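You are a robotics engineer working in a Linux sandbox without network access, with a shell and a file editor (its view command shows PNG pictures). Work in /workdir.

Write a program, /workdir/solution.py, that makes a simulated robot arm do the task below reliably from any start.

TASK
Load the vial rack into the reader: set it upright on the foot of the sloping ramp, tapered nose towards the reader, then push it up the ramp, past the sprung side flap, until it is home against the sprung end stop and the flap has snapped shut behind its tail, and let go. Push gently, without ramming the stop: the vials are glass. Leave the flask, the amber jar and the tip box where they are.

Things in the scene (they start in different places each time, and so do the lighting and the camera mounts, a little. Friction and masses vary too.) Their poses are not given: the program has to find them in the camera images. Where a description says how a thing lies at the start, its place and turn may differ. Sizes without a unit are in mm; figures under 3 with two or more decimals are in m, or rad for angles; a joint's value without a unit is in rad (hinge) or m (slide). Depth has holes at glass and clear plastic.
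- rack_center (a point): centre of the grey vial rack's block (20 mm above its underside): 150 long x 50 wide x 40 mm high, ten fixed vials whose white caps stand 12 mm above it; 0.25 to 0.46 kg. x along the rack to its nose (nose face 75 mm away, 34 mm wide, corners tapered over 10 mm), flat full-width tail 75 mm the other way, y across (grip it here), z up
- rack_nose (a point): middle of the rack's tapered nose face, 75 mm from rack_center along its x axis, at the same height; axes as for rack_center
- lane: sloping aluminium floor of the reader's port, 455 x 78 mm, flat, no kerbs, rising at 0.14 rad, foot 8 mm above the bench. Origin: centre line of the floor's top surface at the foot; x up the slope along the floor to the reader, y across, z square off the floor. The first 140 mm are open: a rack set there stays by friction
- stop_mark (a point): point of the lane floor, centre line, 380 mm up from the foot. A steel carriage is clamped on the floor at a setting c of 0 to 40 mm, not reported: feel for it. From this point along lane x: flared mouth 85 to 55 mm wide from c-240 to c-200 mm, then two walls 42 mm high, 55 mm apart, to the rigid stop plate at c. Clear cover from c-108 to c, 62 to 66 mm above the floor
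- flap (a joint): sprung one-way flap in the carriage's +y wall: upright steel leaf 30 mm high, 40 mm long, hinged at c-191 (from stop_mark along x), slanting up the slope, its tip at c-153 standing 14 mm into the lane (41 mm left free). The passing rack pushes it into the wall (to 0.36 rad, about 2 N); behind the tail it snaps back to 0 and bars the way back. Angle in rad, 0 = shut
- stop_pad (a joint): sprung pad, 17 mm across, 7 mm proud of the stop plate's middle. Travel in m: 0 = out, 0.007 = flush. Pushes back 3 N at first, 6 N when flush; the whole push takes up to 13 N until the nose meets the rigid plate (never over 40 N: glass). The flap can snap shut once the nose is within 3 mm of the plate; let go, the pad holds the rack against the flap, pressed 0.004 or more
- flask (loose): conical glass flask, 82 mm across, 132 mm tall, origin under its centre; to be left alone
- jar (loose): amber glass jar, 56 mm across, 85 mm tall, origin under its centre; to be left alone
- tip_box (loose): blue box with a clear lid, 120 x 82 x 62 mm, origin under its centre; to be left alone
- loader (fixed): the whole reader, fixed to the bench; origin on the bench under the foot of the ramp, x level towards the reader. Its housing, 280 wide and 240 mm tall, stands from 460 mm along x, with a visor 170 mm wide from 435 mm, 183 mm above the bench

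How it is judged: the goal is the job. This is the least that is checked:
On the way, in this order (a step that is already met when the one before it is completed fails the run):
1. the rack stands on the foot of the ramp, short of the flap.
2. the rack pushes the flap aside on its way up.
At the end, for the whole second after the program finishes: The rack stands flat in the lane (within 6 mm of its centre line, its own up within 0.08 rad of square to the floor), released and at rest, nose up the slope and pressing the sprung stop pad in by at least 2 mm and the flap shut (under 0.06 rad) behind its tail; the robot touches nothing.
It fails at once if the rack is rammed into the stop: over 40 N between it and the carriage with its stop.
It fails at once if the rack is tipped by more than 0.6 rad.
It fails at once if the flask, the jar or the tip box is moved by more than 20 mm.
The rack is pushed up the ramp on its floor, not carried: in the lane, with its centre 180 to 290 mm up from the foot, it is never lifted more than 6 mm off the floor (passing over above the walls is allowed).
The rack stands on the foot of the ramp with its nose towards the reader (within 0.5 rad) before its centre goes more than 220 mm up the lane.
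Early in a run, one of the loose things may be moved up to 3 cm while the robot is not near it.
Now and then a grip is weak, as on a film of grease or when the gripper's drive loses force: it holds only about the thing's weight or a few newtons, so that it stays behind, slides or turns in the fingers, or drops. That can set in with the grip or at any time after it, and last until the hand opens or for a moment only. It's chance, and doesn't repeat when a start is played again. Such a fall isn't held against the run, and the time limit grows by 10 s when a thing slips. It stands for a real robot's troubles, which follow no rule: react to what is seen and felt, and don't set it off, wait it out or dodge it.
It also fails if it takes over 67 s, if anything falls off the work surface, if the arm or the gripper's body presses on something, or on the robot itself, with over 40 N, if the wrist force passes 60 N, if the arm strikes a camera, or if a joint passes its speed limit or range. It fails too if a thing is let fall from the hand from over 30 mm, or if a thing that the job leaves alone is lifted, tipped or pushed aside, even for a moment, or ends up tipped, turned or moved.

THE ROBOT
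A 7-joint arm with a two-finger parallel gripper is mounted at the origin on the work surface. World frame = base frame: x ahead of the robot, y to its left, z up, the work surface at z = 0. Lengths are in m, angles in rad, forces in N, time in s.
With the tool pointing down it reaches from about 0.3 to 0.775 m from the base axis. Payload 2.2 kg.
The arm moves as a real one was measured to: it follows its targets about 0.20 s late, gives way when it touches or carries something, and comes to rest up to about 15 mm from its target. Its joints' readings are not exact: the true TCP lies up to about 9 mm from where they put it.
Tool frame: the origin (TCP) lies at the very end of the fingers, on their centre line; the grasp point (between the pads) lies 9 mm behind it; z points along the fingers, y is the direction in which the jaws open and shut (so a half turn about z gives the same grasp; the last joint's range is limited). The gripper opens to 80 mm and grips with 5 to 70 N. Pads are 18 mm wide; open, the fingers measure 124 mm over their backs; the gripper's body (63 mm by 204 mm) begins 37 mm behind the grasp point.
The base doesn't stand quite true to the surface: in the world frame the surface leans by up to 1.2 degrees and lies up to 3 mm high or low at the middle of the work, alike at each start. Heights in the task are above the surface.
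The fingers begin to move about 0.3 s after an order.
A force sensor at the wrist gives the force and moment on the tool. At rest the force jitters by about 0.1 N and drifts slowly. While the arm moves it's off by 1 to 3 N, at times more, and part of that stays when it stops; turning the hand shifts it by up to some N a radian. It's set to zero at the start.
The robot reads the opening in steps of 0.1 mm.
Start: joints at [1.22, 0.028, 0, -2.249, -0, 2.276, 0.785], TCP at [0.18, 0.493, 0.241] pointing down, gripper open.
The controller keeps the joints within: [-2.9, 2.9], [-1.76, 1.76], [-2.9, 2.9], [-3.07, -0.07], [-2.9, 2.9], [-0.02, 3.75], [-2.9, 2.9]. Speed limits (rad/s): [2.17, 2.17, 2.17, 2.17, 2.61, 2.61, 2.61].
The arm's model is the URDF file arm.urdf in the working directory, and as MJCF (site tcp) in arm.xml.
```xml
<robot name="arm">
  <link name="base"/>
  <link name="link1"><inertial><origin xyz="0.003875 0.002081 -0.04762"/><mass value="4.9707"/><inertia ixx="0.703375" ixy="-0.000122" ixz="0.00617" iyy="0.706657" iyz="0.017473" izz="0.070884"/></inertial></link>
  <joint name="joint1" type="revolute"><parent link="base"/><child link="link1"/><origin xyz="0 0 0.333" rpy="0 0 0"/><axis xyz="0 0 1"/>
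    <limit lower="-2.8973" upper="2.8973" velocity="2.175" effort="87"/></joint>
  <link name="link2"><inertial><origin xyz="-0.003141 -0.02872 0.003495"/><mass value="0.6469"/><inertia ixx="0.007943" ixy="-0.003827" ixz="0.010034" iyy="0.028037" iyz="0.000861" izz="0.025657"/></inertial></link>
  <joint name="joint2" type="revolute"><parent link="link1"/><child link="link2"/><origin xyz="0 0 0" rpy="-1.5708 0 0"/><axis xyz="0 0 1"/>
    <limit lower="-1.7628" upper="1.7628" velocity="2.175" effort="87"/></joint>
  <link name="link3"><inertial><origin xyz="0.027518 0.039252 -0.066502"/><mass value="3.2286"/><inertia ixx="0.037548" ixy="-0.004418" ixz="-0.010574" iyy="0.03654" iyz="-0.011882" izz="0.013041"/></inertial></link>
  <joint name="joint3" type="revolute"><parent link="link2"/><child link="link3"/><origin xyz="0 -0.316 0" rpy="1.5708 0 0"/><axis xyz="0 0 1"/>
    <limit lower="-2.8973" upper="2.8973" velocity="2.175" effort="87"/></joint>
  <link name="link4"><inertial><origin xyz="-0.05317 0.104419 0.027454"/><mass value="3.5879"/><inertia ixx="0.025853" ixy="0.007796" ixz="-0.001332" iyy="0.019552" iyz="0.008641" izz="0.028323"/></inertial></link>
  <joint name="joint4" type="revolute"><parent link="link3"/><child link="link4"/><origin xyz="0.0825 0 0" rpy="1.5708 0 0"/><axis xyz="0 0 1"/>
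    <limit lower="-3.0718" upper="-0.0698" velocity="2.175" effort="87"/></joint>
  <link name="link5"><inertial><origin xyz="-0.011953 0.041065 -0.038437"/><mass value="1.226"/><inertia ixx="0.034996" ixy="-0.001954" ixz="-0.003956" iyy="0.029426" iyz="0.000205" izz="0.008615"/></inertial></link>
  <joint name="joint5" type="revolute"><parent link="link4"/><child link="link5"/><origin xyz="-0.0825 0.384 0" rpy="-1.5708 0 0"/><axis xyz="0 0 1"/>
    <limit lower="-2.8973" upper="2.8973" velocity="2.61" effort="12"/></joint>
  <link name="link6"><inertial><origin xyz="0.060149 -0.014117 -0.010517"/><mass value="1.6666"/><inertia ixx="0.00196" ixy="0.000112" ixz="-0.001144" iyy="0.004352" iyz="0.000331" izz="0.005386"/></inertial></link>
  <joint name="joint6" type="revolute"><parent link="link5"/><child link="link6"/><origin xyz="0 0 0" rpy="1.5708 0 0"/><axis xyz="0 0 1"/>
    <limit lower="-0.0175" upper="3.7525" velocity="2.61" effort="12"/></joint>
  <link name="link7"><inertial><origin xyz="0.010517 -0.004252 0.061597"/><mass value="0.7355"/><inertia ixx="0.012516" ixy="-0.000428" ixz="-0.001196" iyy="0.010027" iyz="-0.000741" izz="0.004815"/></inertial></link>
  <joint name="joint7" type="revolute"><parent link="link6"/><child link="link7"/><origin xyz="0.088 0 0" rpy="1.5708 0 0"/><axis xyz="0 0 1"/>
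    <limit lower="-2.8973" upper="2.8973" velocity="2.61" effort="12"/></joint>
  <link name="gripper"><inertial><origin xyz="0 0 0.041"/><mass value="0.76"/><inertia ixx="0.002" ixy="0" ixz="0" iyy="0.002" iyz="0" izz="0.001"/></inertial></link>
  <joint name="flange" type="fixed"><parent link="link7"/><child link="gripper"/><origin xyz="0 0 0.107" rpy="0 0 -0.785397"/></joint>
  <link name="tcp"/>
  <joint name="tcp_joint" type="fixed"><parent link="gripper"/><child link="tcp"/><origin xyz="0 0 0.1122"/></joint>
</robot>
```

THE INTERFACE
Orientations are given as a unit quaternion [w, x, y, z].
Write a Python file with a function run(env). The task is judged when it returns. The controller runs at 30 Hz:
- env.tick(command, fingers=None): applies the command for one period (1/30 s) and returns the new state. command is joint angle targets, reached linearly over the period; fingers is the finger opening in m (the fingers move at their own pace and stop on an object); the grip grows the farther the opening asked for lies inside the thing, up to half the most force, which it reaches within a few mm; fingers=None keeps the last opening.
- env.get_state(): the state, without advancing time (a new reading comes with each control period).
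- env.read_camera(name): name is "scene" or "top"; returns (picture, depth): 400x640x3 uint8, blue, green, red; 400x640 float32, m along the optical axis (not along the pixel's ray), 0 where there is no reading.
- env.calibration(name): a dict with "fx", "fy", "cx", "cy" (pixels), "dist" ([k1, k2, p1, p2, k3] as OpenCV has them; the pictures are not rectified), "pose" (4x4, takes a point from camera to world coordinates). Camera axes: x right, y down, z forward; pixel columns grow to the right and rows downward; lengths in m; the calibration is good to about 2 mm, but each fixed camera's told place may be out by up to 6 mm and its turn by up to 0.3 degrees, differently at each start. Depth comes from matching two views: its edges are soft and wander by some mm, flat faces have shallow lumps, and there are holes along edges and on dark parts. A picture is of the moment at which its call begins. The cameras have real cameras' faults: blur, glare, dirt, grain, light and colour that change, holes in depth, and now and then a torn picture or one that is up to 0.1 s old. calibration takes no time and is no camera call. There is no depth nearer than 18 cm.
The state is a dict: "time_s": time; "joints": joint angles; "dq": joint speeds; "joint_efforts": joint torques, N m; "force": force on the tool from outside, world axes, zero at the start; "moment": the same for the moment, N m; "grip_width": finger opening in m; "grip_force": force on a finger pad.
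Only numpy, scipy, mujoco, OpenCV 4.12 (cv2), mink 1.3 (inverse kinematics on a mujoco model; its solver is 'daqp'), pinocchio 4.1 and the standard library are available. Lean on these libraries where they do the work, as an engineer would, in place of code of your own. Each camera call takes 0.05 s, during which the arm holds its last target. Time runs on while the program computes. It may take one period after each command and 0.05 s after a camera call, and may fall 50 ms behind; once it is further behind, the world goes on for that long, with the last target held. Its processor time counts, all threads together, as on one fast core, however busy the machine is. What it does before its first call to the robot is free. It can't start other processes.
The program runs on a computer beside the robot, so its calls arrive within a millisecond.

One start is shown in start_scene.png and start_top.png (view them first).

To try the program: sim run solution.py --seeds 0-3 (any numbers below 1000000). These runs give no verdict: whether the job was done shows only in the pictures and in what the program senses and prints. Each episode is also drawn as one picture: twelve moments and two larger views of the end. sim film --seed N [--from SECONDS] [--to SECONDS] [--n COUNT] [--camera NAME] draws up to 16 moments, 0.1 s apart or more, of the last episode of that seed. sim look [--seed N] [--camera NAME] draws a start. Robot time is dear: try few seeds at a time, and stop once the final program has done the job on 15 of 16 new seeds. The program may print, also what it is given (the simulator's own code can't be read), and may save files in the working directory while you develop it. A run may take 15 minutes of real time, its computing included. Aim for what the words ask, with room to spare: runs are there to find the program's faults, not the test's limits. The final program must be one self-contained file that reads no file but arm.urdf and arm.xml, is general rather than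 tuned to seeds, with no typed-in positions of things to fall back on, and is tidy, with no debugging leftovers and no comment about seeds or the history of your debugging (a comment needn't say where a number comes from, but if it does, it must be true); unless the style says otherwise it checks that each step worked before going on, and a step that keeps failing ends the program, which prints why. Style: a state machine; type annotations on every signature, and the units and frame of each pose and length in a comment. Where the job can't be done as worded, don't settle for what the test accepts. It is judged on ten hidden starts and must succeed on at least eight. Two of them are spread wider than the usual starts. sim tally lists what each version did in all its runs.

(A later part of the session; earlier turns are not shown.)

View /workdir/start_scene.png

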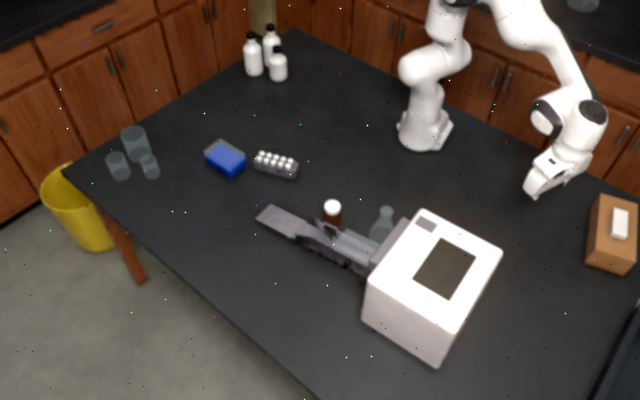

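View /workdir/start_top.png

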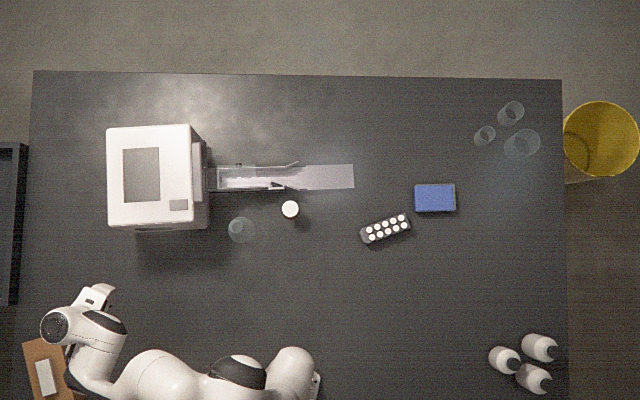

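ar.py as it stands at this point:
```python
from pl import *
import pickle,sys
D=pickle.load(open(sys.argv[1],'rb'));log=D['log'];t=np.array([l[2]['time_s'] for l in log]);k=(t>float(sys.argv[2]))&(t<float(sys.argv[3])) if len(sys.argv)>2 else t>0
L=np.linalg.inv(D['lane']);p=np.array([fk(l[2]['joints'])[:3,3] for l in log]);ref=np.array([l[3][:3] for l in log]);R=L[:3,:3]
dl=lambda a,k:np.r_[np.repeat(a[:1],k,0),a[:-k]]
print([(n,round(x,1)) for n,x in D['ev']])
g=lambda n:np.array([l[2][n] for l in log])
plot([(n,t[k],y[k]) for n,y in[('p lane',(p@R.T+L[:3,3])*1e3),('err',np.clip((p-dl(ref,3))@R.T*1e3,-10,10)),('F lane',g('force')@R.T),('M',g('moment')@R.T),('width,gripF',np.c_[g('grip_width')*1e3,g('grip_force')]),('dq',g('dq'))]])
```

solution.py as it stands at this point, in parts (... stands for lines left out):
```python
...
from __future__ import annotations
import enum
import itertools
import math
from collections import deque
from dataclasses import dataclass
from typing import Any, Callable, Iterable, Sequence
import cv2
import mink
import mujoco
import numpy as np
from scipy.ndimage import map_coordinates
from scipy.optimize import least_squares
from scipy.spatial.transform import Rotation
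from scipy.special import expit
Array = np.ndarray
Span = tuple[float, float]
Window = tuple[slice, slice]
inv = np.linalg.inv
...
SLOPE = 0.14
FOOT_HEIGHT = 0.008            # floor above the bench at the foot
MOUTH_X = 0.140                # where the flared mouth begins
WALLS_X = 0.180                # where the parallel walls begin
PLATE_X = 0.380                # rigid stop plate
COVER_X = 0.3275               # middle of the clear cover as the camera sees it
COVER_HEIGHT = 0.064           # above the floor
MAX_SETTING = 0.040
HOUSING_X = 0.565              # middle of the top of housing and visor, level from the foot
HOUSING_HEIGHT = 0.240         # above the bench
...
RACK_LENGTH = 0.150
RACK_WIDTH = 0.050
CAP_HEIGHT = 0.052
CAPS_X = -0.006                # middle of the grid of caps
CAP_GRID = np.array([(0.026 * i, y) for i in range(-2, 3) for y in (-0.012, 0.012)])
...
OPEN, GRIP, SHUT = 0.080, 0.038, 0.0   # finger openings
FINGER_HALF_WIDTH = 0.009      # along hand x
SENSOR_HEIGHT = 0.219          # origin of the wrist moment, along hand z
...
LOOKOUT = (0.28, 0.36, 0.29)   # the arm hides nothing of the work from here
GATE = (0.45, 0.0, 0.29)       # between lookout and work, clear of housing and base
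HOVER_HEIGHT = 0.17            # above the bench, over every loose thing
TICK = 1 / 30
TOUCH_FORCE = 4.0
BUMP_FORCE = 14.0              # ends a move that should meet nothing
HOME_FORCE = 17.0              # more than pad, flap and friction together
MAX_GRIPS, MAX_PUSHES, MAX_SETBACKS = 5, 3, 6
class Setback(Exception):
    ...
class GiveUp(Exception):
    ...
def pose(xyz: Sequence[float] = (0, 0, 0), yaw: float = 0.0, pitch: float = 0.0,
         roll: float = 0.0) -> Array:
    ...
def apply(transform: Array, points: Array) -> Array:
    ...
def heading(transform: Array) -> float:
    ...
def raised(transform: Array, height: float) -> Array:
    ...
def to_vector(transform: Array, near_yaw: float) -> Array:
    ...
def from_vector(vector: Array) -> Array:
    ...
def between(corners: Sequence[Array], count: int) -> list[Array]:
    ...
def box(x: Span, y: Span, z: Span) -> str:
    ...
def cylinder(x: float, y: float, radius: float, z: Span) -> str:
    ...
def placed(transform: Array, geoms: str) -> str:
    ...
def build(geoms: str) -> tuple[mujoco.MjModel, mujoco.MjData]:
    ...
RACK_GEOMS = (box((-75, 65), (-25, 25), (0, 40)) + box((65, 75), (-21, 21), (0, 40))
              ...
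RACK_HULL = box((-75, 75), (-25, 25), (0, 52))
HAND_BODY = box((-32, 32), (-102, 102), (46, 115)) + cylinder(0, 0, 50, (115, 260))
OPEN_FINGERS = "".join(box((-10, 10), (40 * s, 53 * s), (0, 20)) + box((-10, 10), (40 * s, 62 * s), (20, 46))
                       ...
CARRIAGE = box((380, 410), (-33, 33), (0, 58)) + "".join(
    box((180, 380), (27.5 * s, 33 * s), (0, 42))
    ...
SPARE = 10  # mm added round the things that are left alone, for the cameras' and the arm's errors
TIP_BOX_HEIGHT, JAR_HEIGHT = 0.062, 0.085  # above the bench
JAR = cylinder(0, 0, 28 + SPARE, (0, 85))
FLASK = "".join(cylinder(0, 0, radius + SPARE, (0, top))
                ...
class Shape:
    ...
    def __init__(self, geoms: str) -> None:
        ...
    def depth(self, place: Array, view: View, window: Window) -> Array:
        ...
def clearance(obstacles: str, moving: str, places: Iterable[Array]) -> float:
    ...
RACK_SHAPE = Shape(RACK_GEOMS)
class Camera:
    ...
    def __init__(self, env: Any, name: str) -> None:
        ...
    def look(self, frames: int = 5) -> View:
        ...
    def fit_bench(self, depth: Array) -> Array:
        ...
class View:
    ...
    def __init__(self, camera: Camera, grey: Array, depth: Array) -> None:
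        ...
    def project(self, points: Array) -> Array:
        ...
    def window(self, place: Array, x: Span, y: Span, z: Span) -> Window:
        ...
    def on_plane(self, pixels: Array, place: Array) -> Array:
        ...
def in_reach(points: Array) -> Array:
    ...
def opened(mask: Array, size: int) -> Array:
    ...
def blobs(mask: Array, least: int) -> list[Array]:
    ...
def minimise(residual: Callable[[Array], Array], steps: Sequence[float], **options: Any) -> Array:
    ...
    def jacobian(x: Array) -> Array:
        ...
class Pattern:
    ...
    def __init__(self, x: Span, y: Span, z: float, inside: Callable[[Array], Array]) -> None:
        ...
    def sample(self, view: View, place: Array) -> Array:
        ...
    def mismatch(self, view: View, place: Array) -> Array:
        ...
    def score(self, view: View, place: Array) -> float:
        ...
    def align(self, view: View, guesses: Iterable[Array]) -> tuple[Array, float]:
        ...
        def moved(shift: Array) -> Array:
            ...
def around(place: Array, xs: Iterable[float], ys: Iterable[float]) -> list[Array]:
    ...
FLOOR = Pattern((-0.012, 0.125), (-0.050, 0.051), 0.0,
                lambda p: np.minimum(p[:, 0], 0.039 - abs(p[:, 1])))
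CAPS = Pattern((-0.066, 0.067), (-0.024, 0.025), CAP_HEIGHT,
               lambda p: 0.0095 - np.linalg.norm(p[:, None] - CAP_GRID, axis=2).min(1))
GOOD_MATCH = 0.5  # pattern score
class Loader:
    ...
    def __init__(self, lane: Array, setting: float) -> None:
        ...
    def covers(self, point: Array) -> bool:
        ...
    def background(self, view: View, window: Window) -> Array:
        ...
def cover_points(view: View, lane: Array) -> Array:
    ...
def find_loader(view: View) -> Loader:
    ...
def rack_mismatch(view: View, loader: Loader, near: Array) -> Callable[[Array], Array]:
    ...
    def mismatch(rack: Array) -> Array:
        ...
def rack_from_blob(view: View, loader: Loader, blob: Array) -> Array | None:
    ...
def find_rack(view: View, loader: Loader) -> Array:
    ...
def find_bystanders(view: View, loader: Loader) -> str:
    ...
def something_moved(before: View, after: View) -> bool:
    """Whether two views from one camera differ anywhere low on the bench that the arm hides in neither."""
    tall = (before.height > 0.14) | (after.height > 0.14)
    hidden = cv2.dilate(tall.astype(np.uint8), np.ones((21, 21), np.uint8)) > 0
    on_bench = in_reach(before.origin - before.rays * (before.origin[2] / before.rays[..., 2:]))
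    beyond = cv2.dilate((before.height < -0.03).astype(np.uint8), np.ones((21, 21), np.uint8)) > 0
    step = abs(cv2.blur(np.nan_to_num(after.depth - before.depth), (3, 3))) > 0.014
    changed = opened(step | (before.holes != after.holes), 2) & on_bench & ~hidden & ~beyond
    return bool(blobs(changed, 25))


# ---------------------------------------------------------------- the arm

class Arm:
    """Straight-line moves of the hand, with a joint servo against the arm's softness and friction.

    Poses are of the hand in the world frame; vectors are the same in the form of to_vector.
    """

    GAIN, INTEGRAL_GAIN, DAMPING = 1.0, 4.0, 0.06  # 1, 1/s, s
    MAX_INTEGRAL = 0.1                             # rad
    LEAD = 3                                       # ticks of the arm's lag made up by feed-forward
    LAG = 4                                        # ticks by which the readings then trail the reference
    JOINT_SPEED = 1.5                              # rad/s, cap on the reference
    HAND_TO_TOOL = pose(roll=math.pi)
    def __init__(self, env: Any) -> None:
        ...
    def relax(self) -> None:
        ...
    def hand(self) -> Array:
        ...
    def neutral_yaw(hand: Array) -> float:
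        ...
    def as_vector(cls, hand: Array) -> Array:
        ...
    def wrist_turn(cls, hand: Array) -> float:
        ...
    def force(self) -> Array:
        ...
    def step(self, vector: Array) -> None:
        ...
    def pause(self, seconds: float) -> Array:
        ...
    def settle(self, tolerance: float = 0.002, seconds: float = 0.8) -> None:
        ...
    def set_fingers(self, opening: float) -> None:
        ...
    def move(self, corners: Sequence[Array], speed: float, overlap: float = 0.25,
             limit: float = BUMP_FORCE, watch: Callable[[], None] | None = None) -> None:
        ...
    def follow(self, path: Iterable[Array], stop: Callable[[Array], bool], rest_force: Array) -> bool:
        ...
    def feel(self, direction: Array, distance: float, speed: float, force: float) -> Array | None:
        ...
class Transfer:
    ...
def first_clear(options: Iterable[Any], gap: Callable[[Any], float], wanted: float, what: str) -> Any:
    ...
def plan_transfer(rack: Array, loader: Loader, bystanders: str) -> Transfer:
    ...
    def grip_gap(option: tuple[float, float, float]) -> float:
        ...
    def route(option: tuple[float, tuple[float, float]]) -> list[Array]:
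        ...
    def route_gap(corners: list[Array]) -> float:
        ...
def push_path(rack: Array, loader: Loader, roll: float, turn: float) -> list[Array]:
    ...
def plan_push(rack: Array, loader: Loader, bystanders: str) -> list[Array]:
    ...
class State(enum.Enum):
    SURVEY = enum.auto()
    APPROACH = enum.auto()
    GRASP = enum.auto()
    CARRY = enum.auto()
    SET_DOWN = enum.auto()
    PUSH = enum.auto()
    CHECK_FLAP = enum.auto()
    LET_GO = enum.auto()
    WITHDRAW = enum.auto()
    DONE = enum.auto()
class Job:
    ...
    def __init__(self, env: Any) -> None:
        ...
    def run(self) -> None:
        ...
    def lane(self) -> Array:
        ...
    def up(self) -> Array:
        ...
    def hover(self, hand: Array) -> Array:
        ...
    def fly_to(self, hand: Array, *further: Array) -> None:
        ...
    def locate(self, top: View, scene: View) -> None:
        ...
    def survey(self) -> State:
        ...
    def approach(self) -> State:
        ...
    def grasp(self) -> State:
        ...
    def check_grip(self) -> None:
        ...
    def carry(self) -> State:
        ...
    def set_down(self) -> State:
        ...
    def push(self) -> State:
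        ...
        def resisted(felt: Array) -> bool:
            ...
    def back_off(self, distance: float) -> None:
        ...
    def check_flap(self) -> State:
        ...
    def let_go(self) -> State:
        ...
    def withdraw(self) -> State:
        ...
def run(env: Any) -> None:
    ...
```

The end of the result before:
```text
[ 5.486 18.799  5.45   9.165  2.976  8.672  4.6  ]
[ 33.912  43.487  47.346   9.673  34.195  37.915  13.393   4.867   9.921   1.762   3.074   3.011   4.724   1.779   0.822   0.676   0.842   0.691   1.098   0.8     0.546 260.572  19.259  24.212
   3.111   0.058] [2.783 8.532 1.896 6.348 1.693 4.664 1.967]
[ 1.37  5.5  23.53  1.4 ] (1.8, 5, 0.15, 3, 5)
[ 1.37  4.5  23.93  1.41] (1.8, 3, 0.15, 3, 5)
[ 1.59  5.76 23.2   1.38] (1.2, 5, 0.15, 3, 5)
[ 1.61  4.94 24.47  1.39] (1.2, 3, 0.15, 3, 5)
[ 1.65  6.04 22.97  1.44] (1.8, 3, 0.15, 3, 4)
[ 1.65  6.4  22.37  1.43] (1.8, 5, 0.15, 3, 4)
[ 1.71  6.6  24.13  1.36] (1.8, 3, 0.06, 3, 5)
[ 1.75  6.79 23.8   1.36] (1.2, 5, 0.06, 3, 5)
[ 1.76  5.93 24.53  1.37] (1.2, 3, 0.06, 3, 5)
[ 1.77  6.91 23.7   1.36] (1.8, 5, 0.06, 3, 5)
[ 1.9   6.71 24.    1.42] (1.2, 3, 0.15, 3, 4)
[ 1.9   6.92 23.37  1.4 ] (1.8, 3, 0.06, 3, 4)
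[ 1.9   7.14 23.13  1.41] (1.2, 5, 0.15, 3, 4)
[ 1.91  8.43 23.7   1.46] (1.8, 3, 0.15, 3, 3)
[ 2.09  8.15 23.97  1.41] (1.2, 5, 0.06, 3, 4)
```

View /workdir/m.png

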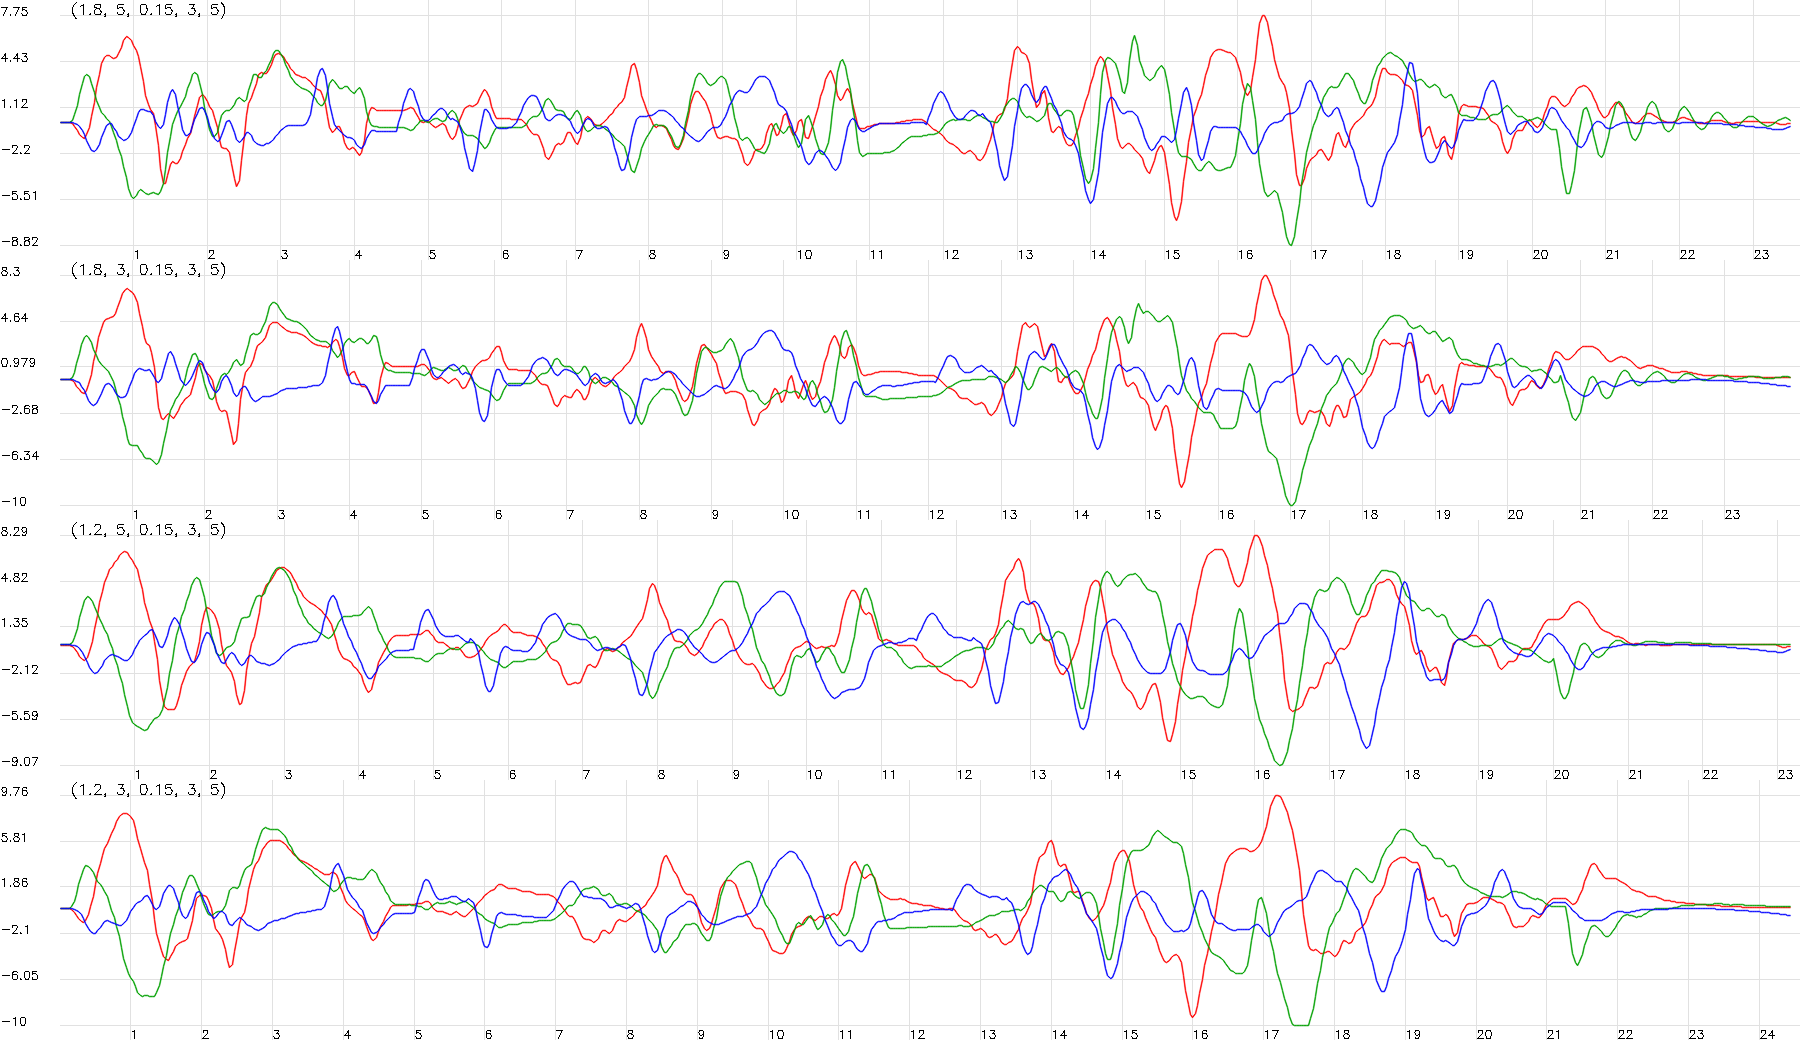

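```bash
cd /workdir; sed -i 's/= 1.0, 4.0, 0.06 /= 1.2, 4.0, 0.12 /; s/LAG = 4  /LAG = 5  /' solution.py; sed -i 's/dl(ref,3)/dl(ref,4)/' ar.py; cat solution.py tail.py > dev.py; sim run dev.py --seeds 0-2;python ar.py data/r_2754_969.pkl
```

View /workdir/m.png

```text
seed 0: ran (45.01 s, 0.29 s of it while the program computed)
  peaks (forces smoothed over 0.04 s; joint_speed as a share of its limit): {'wrist_N': 19.92, 'joint_speed': 0.59}
  printed:
    0.0 survey rack [-121.2  190.2    9.1] yaw -0.048 up 0.990 c 34.0 nose-plate -460.1 foot [ 0.592 -0.195] corr [ 0.5 -1.4 -0.7]
    0.5 approach grip [-3.  0. 24.] lift 0.040 legs 4
    3.8 s, APPROACH: something on the bench has moved
    6.6 survey rack [-137.5  185.    11.4] yaw -0.052 up 0.990 c 34.0 nose-plate -476.5 foot [ 0.592 -0.195]
    7.0 approach grip [-3.  0. 24.] lift 0.040 legs 4 corr [-0.3 -0.  -2.7]
    19.7 set_down  corr [0.2 0.  1.9]
    24.8 survey rack [78.7  2.3  0. ] yaw -0.017 up 1.000 c 34.0 nose-plate -260.3 foot [ 0.592 -0.195] corr [ 0.  -1.8  0. ]
    25.2 push tcp [-7.4 -3.5 21.7] roll -0.00
       recoil 4.1
    43.3 survey rack [335.2  -2.1   0. ] yaw -0.003 up 1.000 c 34.0 nose-plate -3.8 foot [ 0.592 -0.195]
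    The rack is home with the flap shut behind it.
    /workdir/data/r_2754_969.pkl
seed 1: ran (44.73 s, 0.21 s of it while the program computed)
  peaks (forces smoothed over 0.04 s; joint_speed as a share of its limit): {'wrist_N': 17.96, 'joint_speed': 0.59}
  printed:
    0.0 survey rack [-167.   284.6   15.2] yaw -0.370 up 0.990 c 13.1 nose-plate -485.1 foot [ 0.647 -0.077] corr [-4.8 -5.9 -9.1]
    0.5 approach grip [-3.  0. 19.] lift 0.040 legs 3
    3.8 s, APPROACH: something on the bench has moved
    6.6 survey rack [-179.9  263.2   17. ] yaw -0.372 up 0.990 c 13.1 nose-plate -498.0 foot [ 0.647 -0.077]
    7.0 approach grip [-3.  0. 19.] lift 0.040 legs 3 corr [0.7 0.1 5.2]
    20.1 set_down  corr [0.2 0.  1.6]
    25.5 survey rack [79.5 -1.7  0. ] yaw -0.021 up 1.000 c 13.1 nose-plate -238.6 foot [ 0.647 -0.077] corr [-0.   3.1 -0. ]
    25.9 push tcp [-14.1  -3.3  21.4] roll -0.00
       recoil 4.0
    43.0 survey rack [315.3  -2.4   0. ] yaw -0.002 up 1.000 c 13.1 nose-plate -2.8 foot [ 0.647 -0.077]
    The rack is home with the flap shut behind it.
    /workdir/data/r_2750_761.pkl
seed 2: ran (55.78 s, 0.69 s of it while the program computed)
  peaks (forces smoothed over 0.04 s; joint_speed as a share of its limit): {'wrist_N': 18.73, 'joint_speed': 0.6}
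  printed:
    0.1 survey rack [-212.8  111.5   21.9] yaw 0.136 up 0.990 c 23.8 nose-plate -541.7 foot [ 0.601 -0.15 ] corr [-1.9  3.9 -3.4]
    0.6 approach grip [-3.  0. 24.] lift 0.040 legs 4
    4.0 s, APPROACH: something on the bench has moved
    6.9 survey rack [-201.1   98.1   20.2] yaw 0.137 up 0.990 c 23.8 nose-plate -529.9 foot [ 0.601 -0.15 ]
    7.3 approach grip [-20.   0.  24.] lift 0.085 legs 3 corr [0.  0.  0.3]
    12.8 s, GRASP: the hand met something on its way
    16.4 survey rack [-201.3   97.7   20.3] yaw 0.136 up 0.990 c 23.8 nose-plate -530.2 foot [ 0.601 -0.15 ]
    16.8 approach grip [-35.   0.  19.] lift 0.085 legs 3 corr [0.  0.  0.1]
    30.5 set_down  corr [0.1 0.  0.8]
    35.8 survey rack [78.2  4.7  0. ] yaw 0.011 up 1.000 c 23.8 nose-plate -250.6 foot [ 0.601 -0.15 ] corr [ 0.  -3.1  0. ]
    36.2 push tcp [-7.1 -3.6 21.9] roll -0.00
       recoil 4.2
    54.0 survey rack [325.8  -3.   -0. ] yaw -0.004 up 1.000 c 23.8 nose-plate -3.1 foot [ 0.601 -0.15 ]
    The rack is home with the flap shut behind it.
    /workdir/data/r_2728_1048.pkl
seed 0 drawn, picture: /workdir/pics/film_27_0.png
seed 1 drawn, picture: /workdir/pics/film_27_1.png
seed 2 drawn, picture: /workdir/pics/film_27_2.png
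3 run
[('survey', 0.0), ('approach', 0.5), ('let_go', 4.0), ('withdraw', 4.0), ('survey', 6.6), ('approach', 7.0), ('grasp', 12.5), ('carry', 15.6), ('set_down', 19.7), ('withdraw', 21.5), ('survey', 24.8), ('push', 25.2), ('check_flap', 37.8), ('withdraw', 40.1), ('survey', 43.3)]
```

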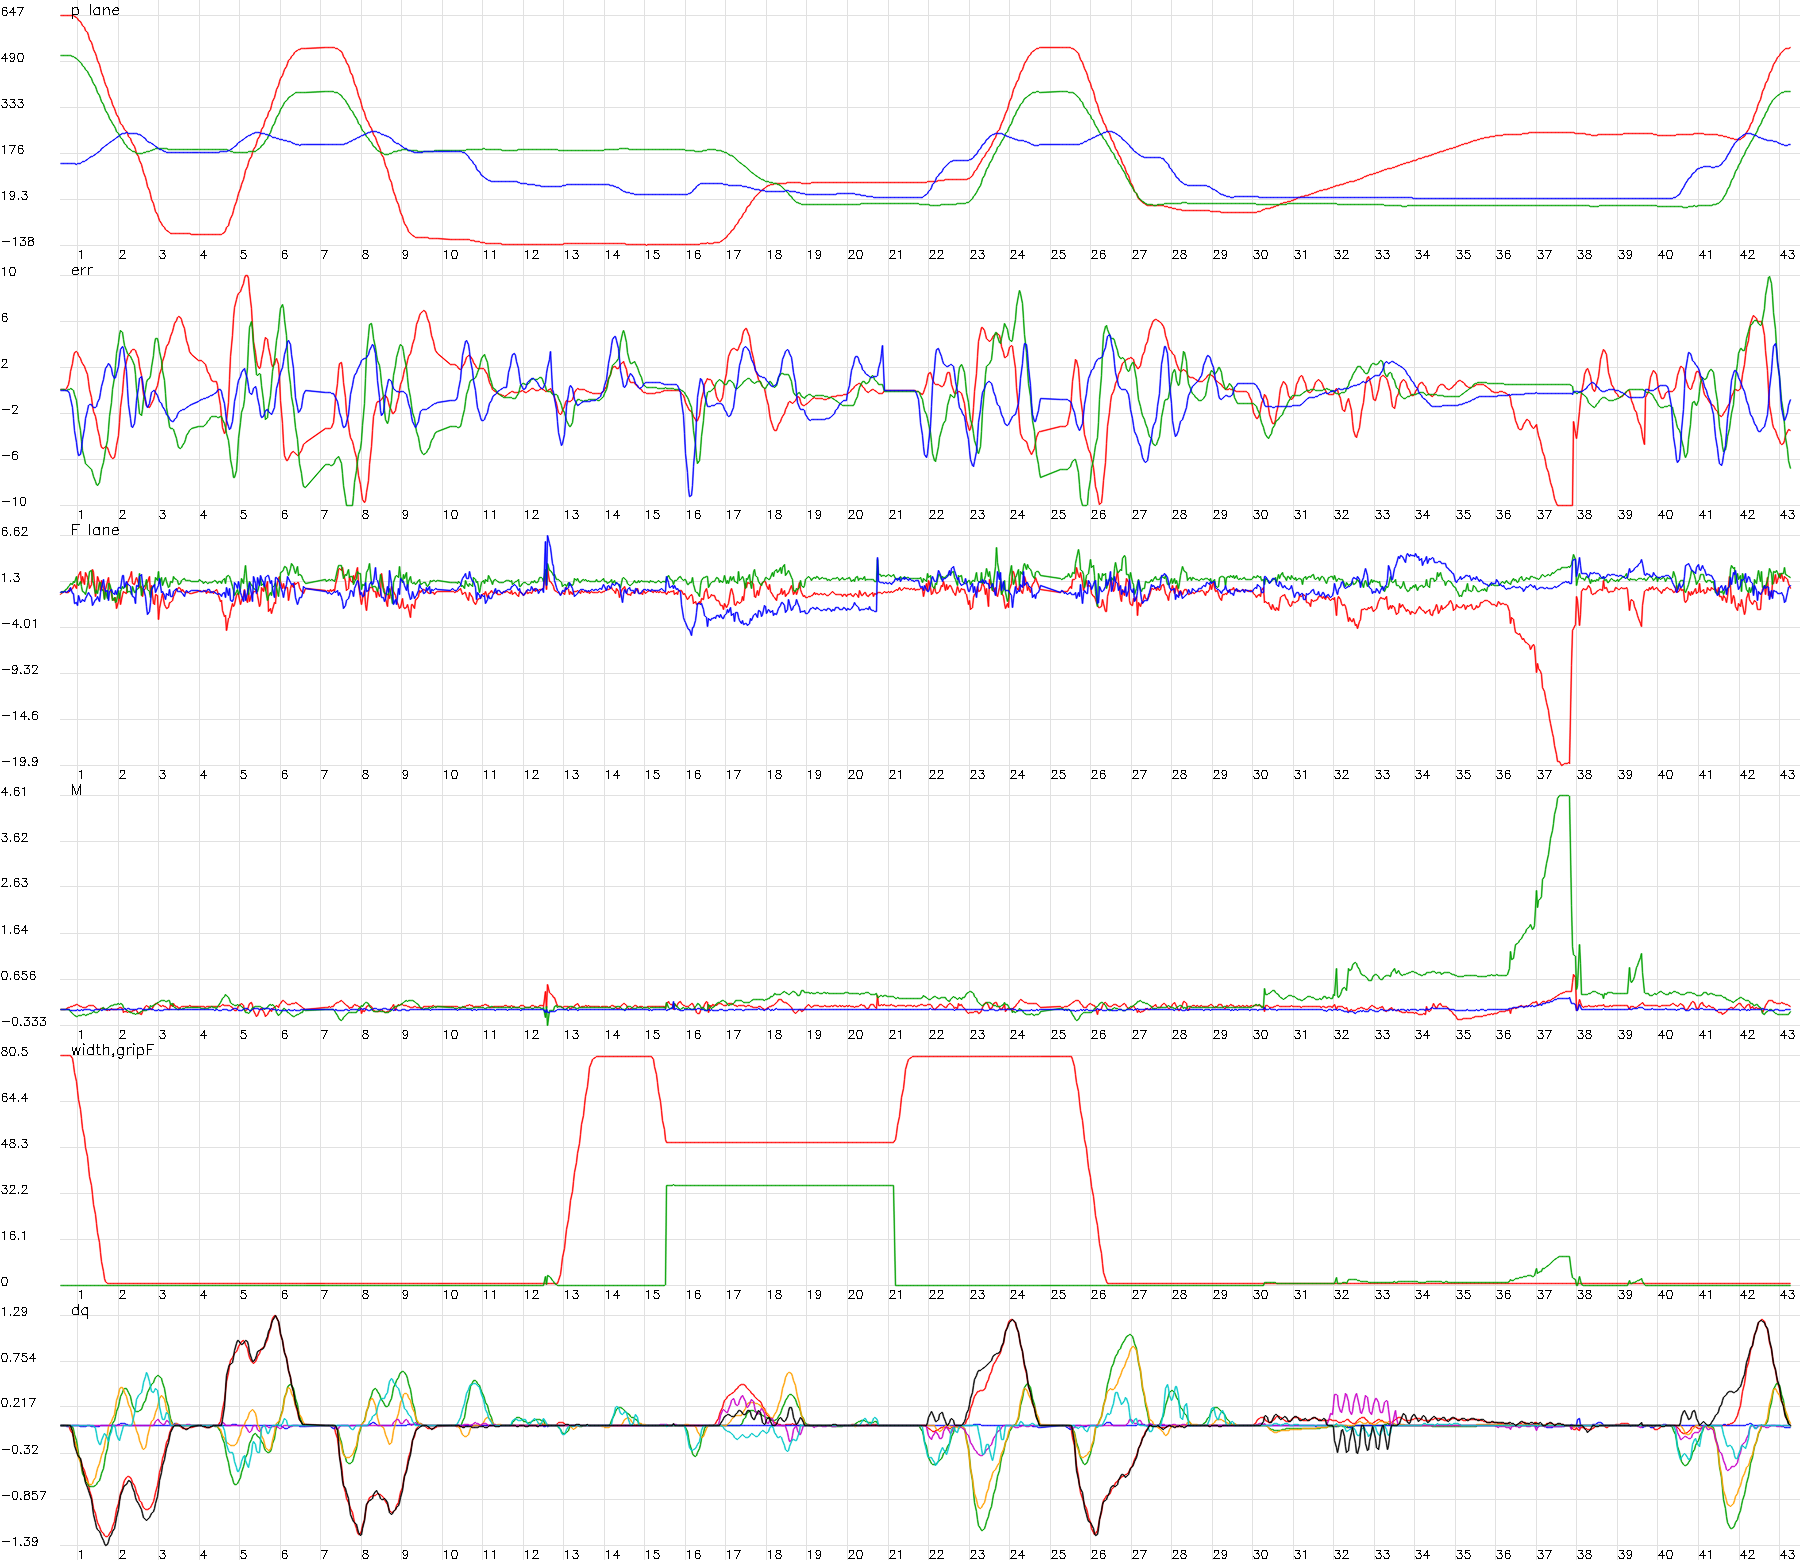

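```bash
cd /workdir; python ar.py data/r_2728_1048.pkl 9 24;  sim film --seed 0 --from 0.5 --to 5 --n 16 --camera scene
```

View /workdir/m.png

View /workdir/pics/film_27_2.png

```text
[('survey', 0.1), ('approach', 0.6), ('let_go', 4.1), ('withdraw', 4.1), ('survey', 6.9), ('approach', 7.3), ('grasp', 12.8), ('let_go', 12.8), ('withdraw', 12.8), ('survey', 16.4), ('approach', 16.8), ('grasp', 22.4), ('carry', 25.7), ('set_down', 30.5), ('withdraw', 32.5), ('survey', 35.8), ('push', 36.2), ('check_flap', 48.5), ('withdraw', 50.8), ('survey', 54.0)]
picture: /workdir/pics/part_1_0.png
```

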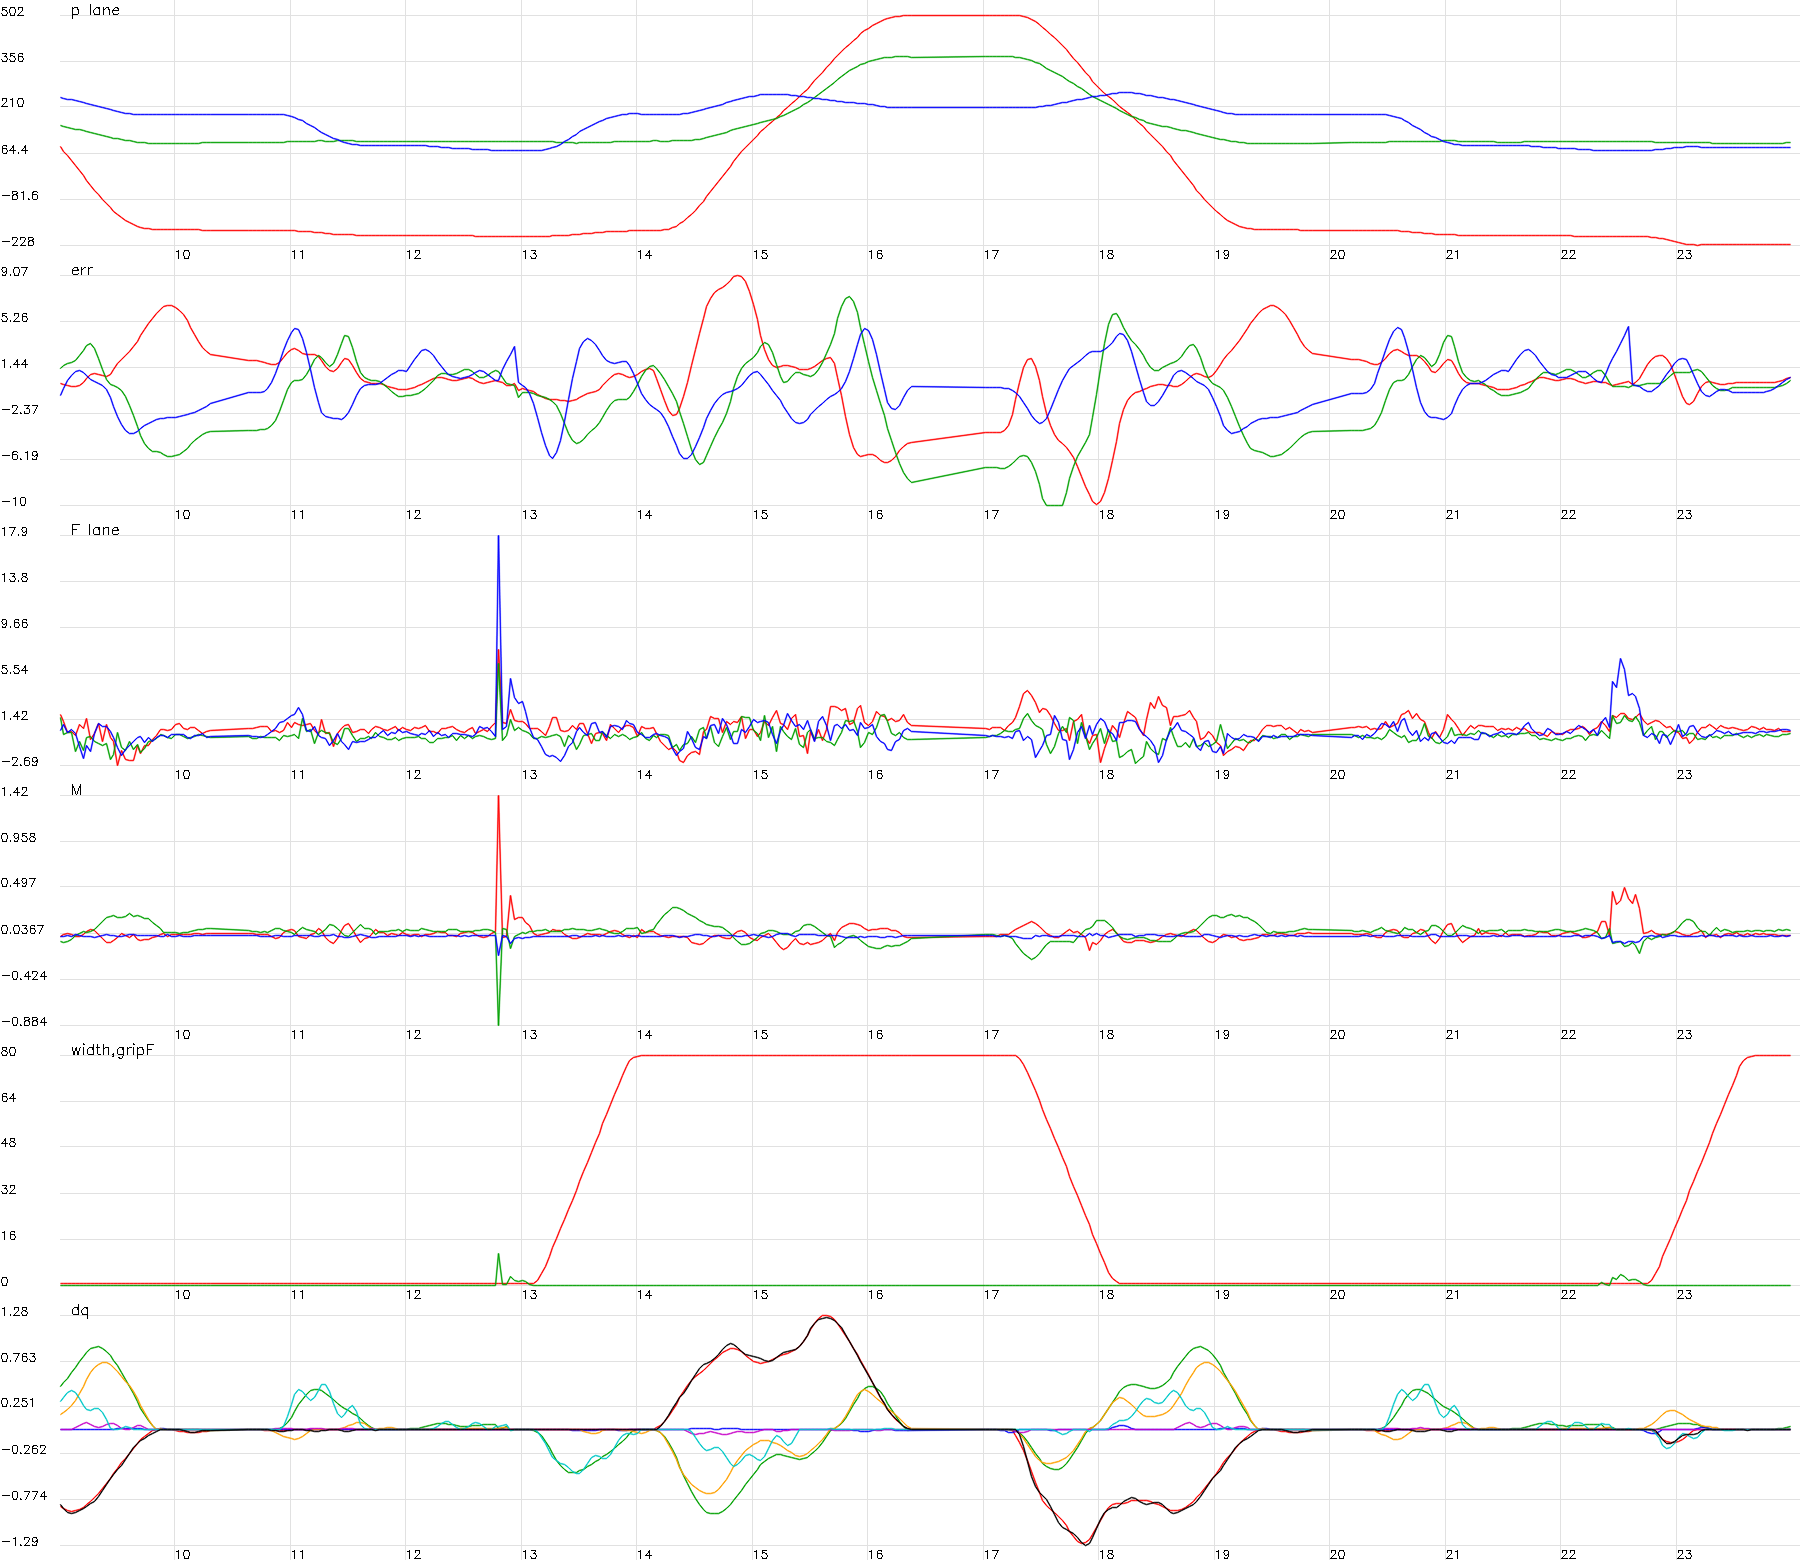

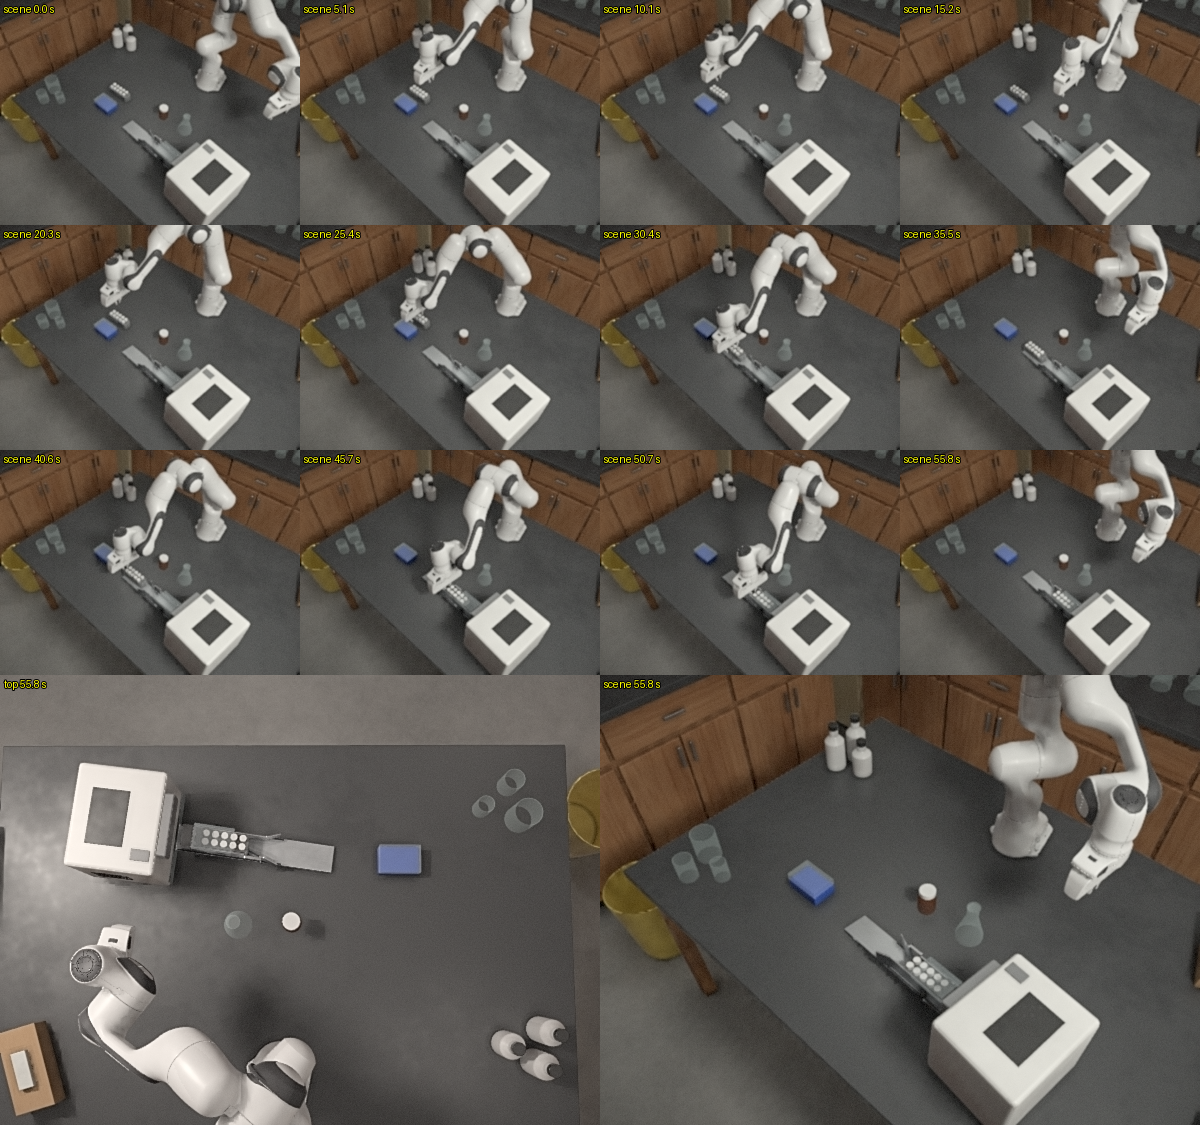

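View /workdir/pics/part_1_0.png

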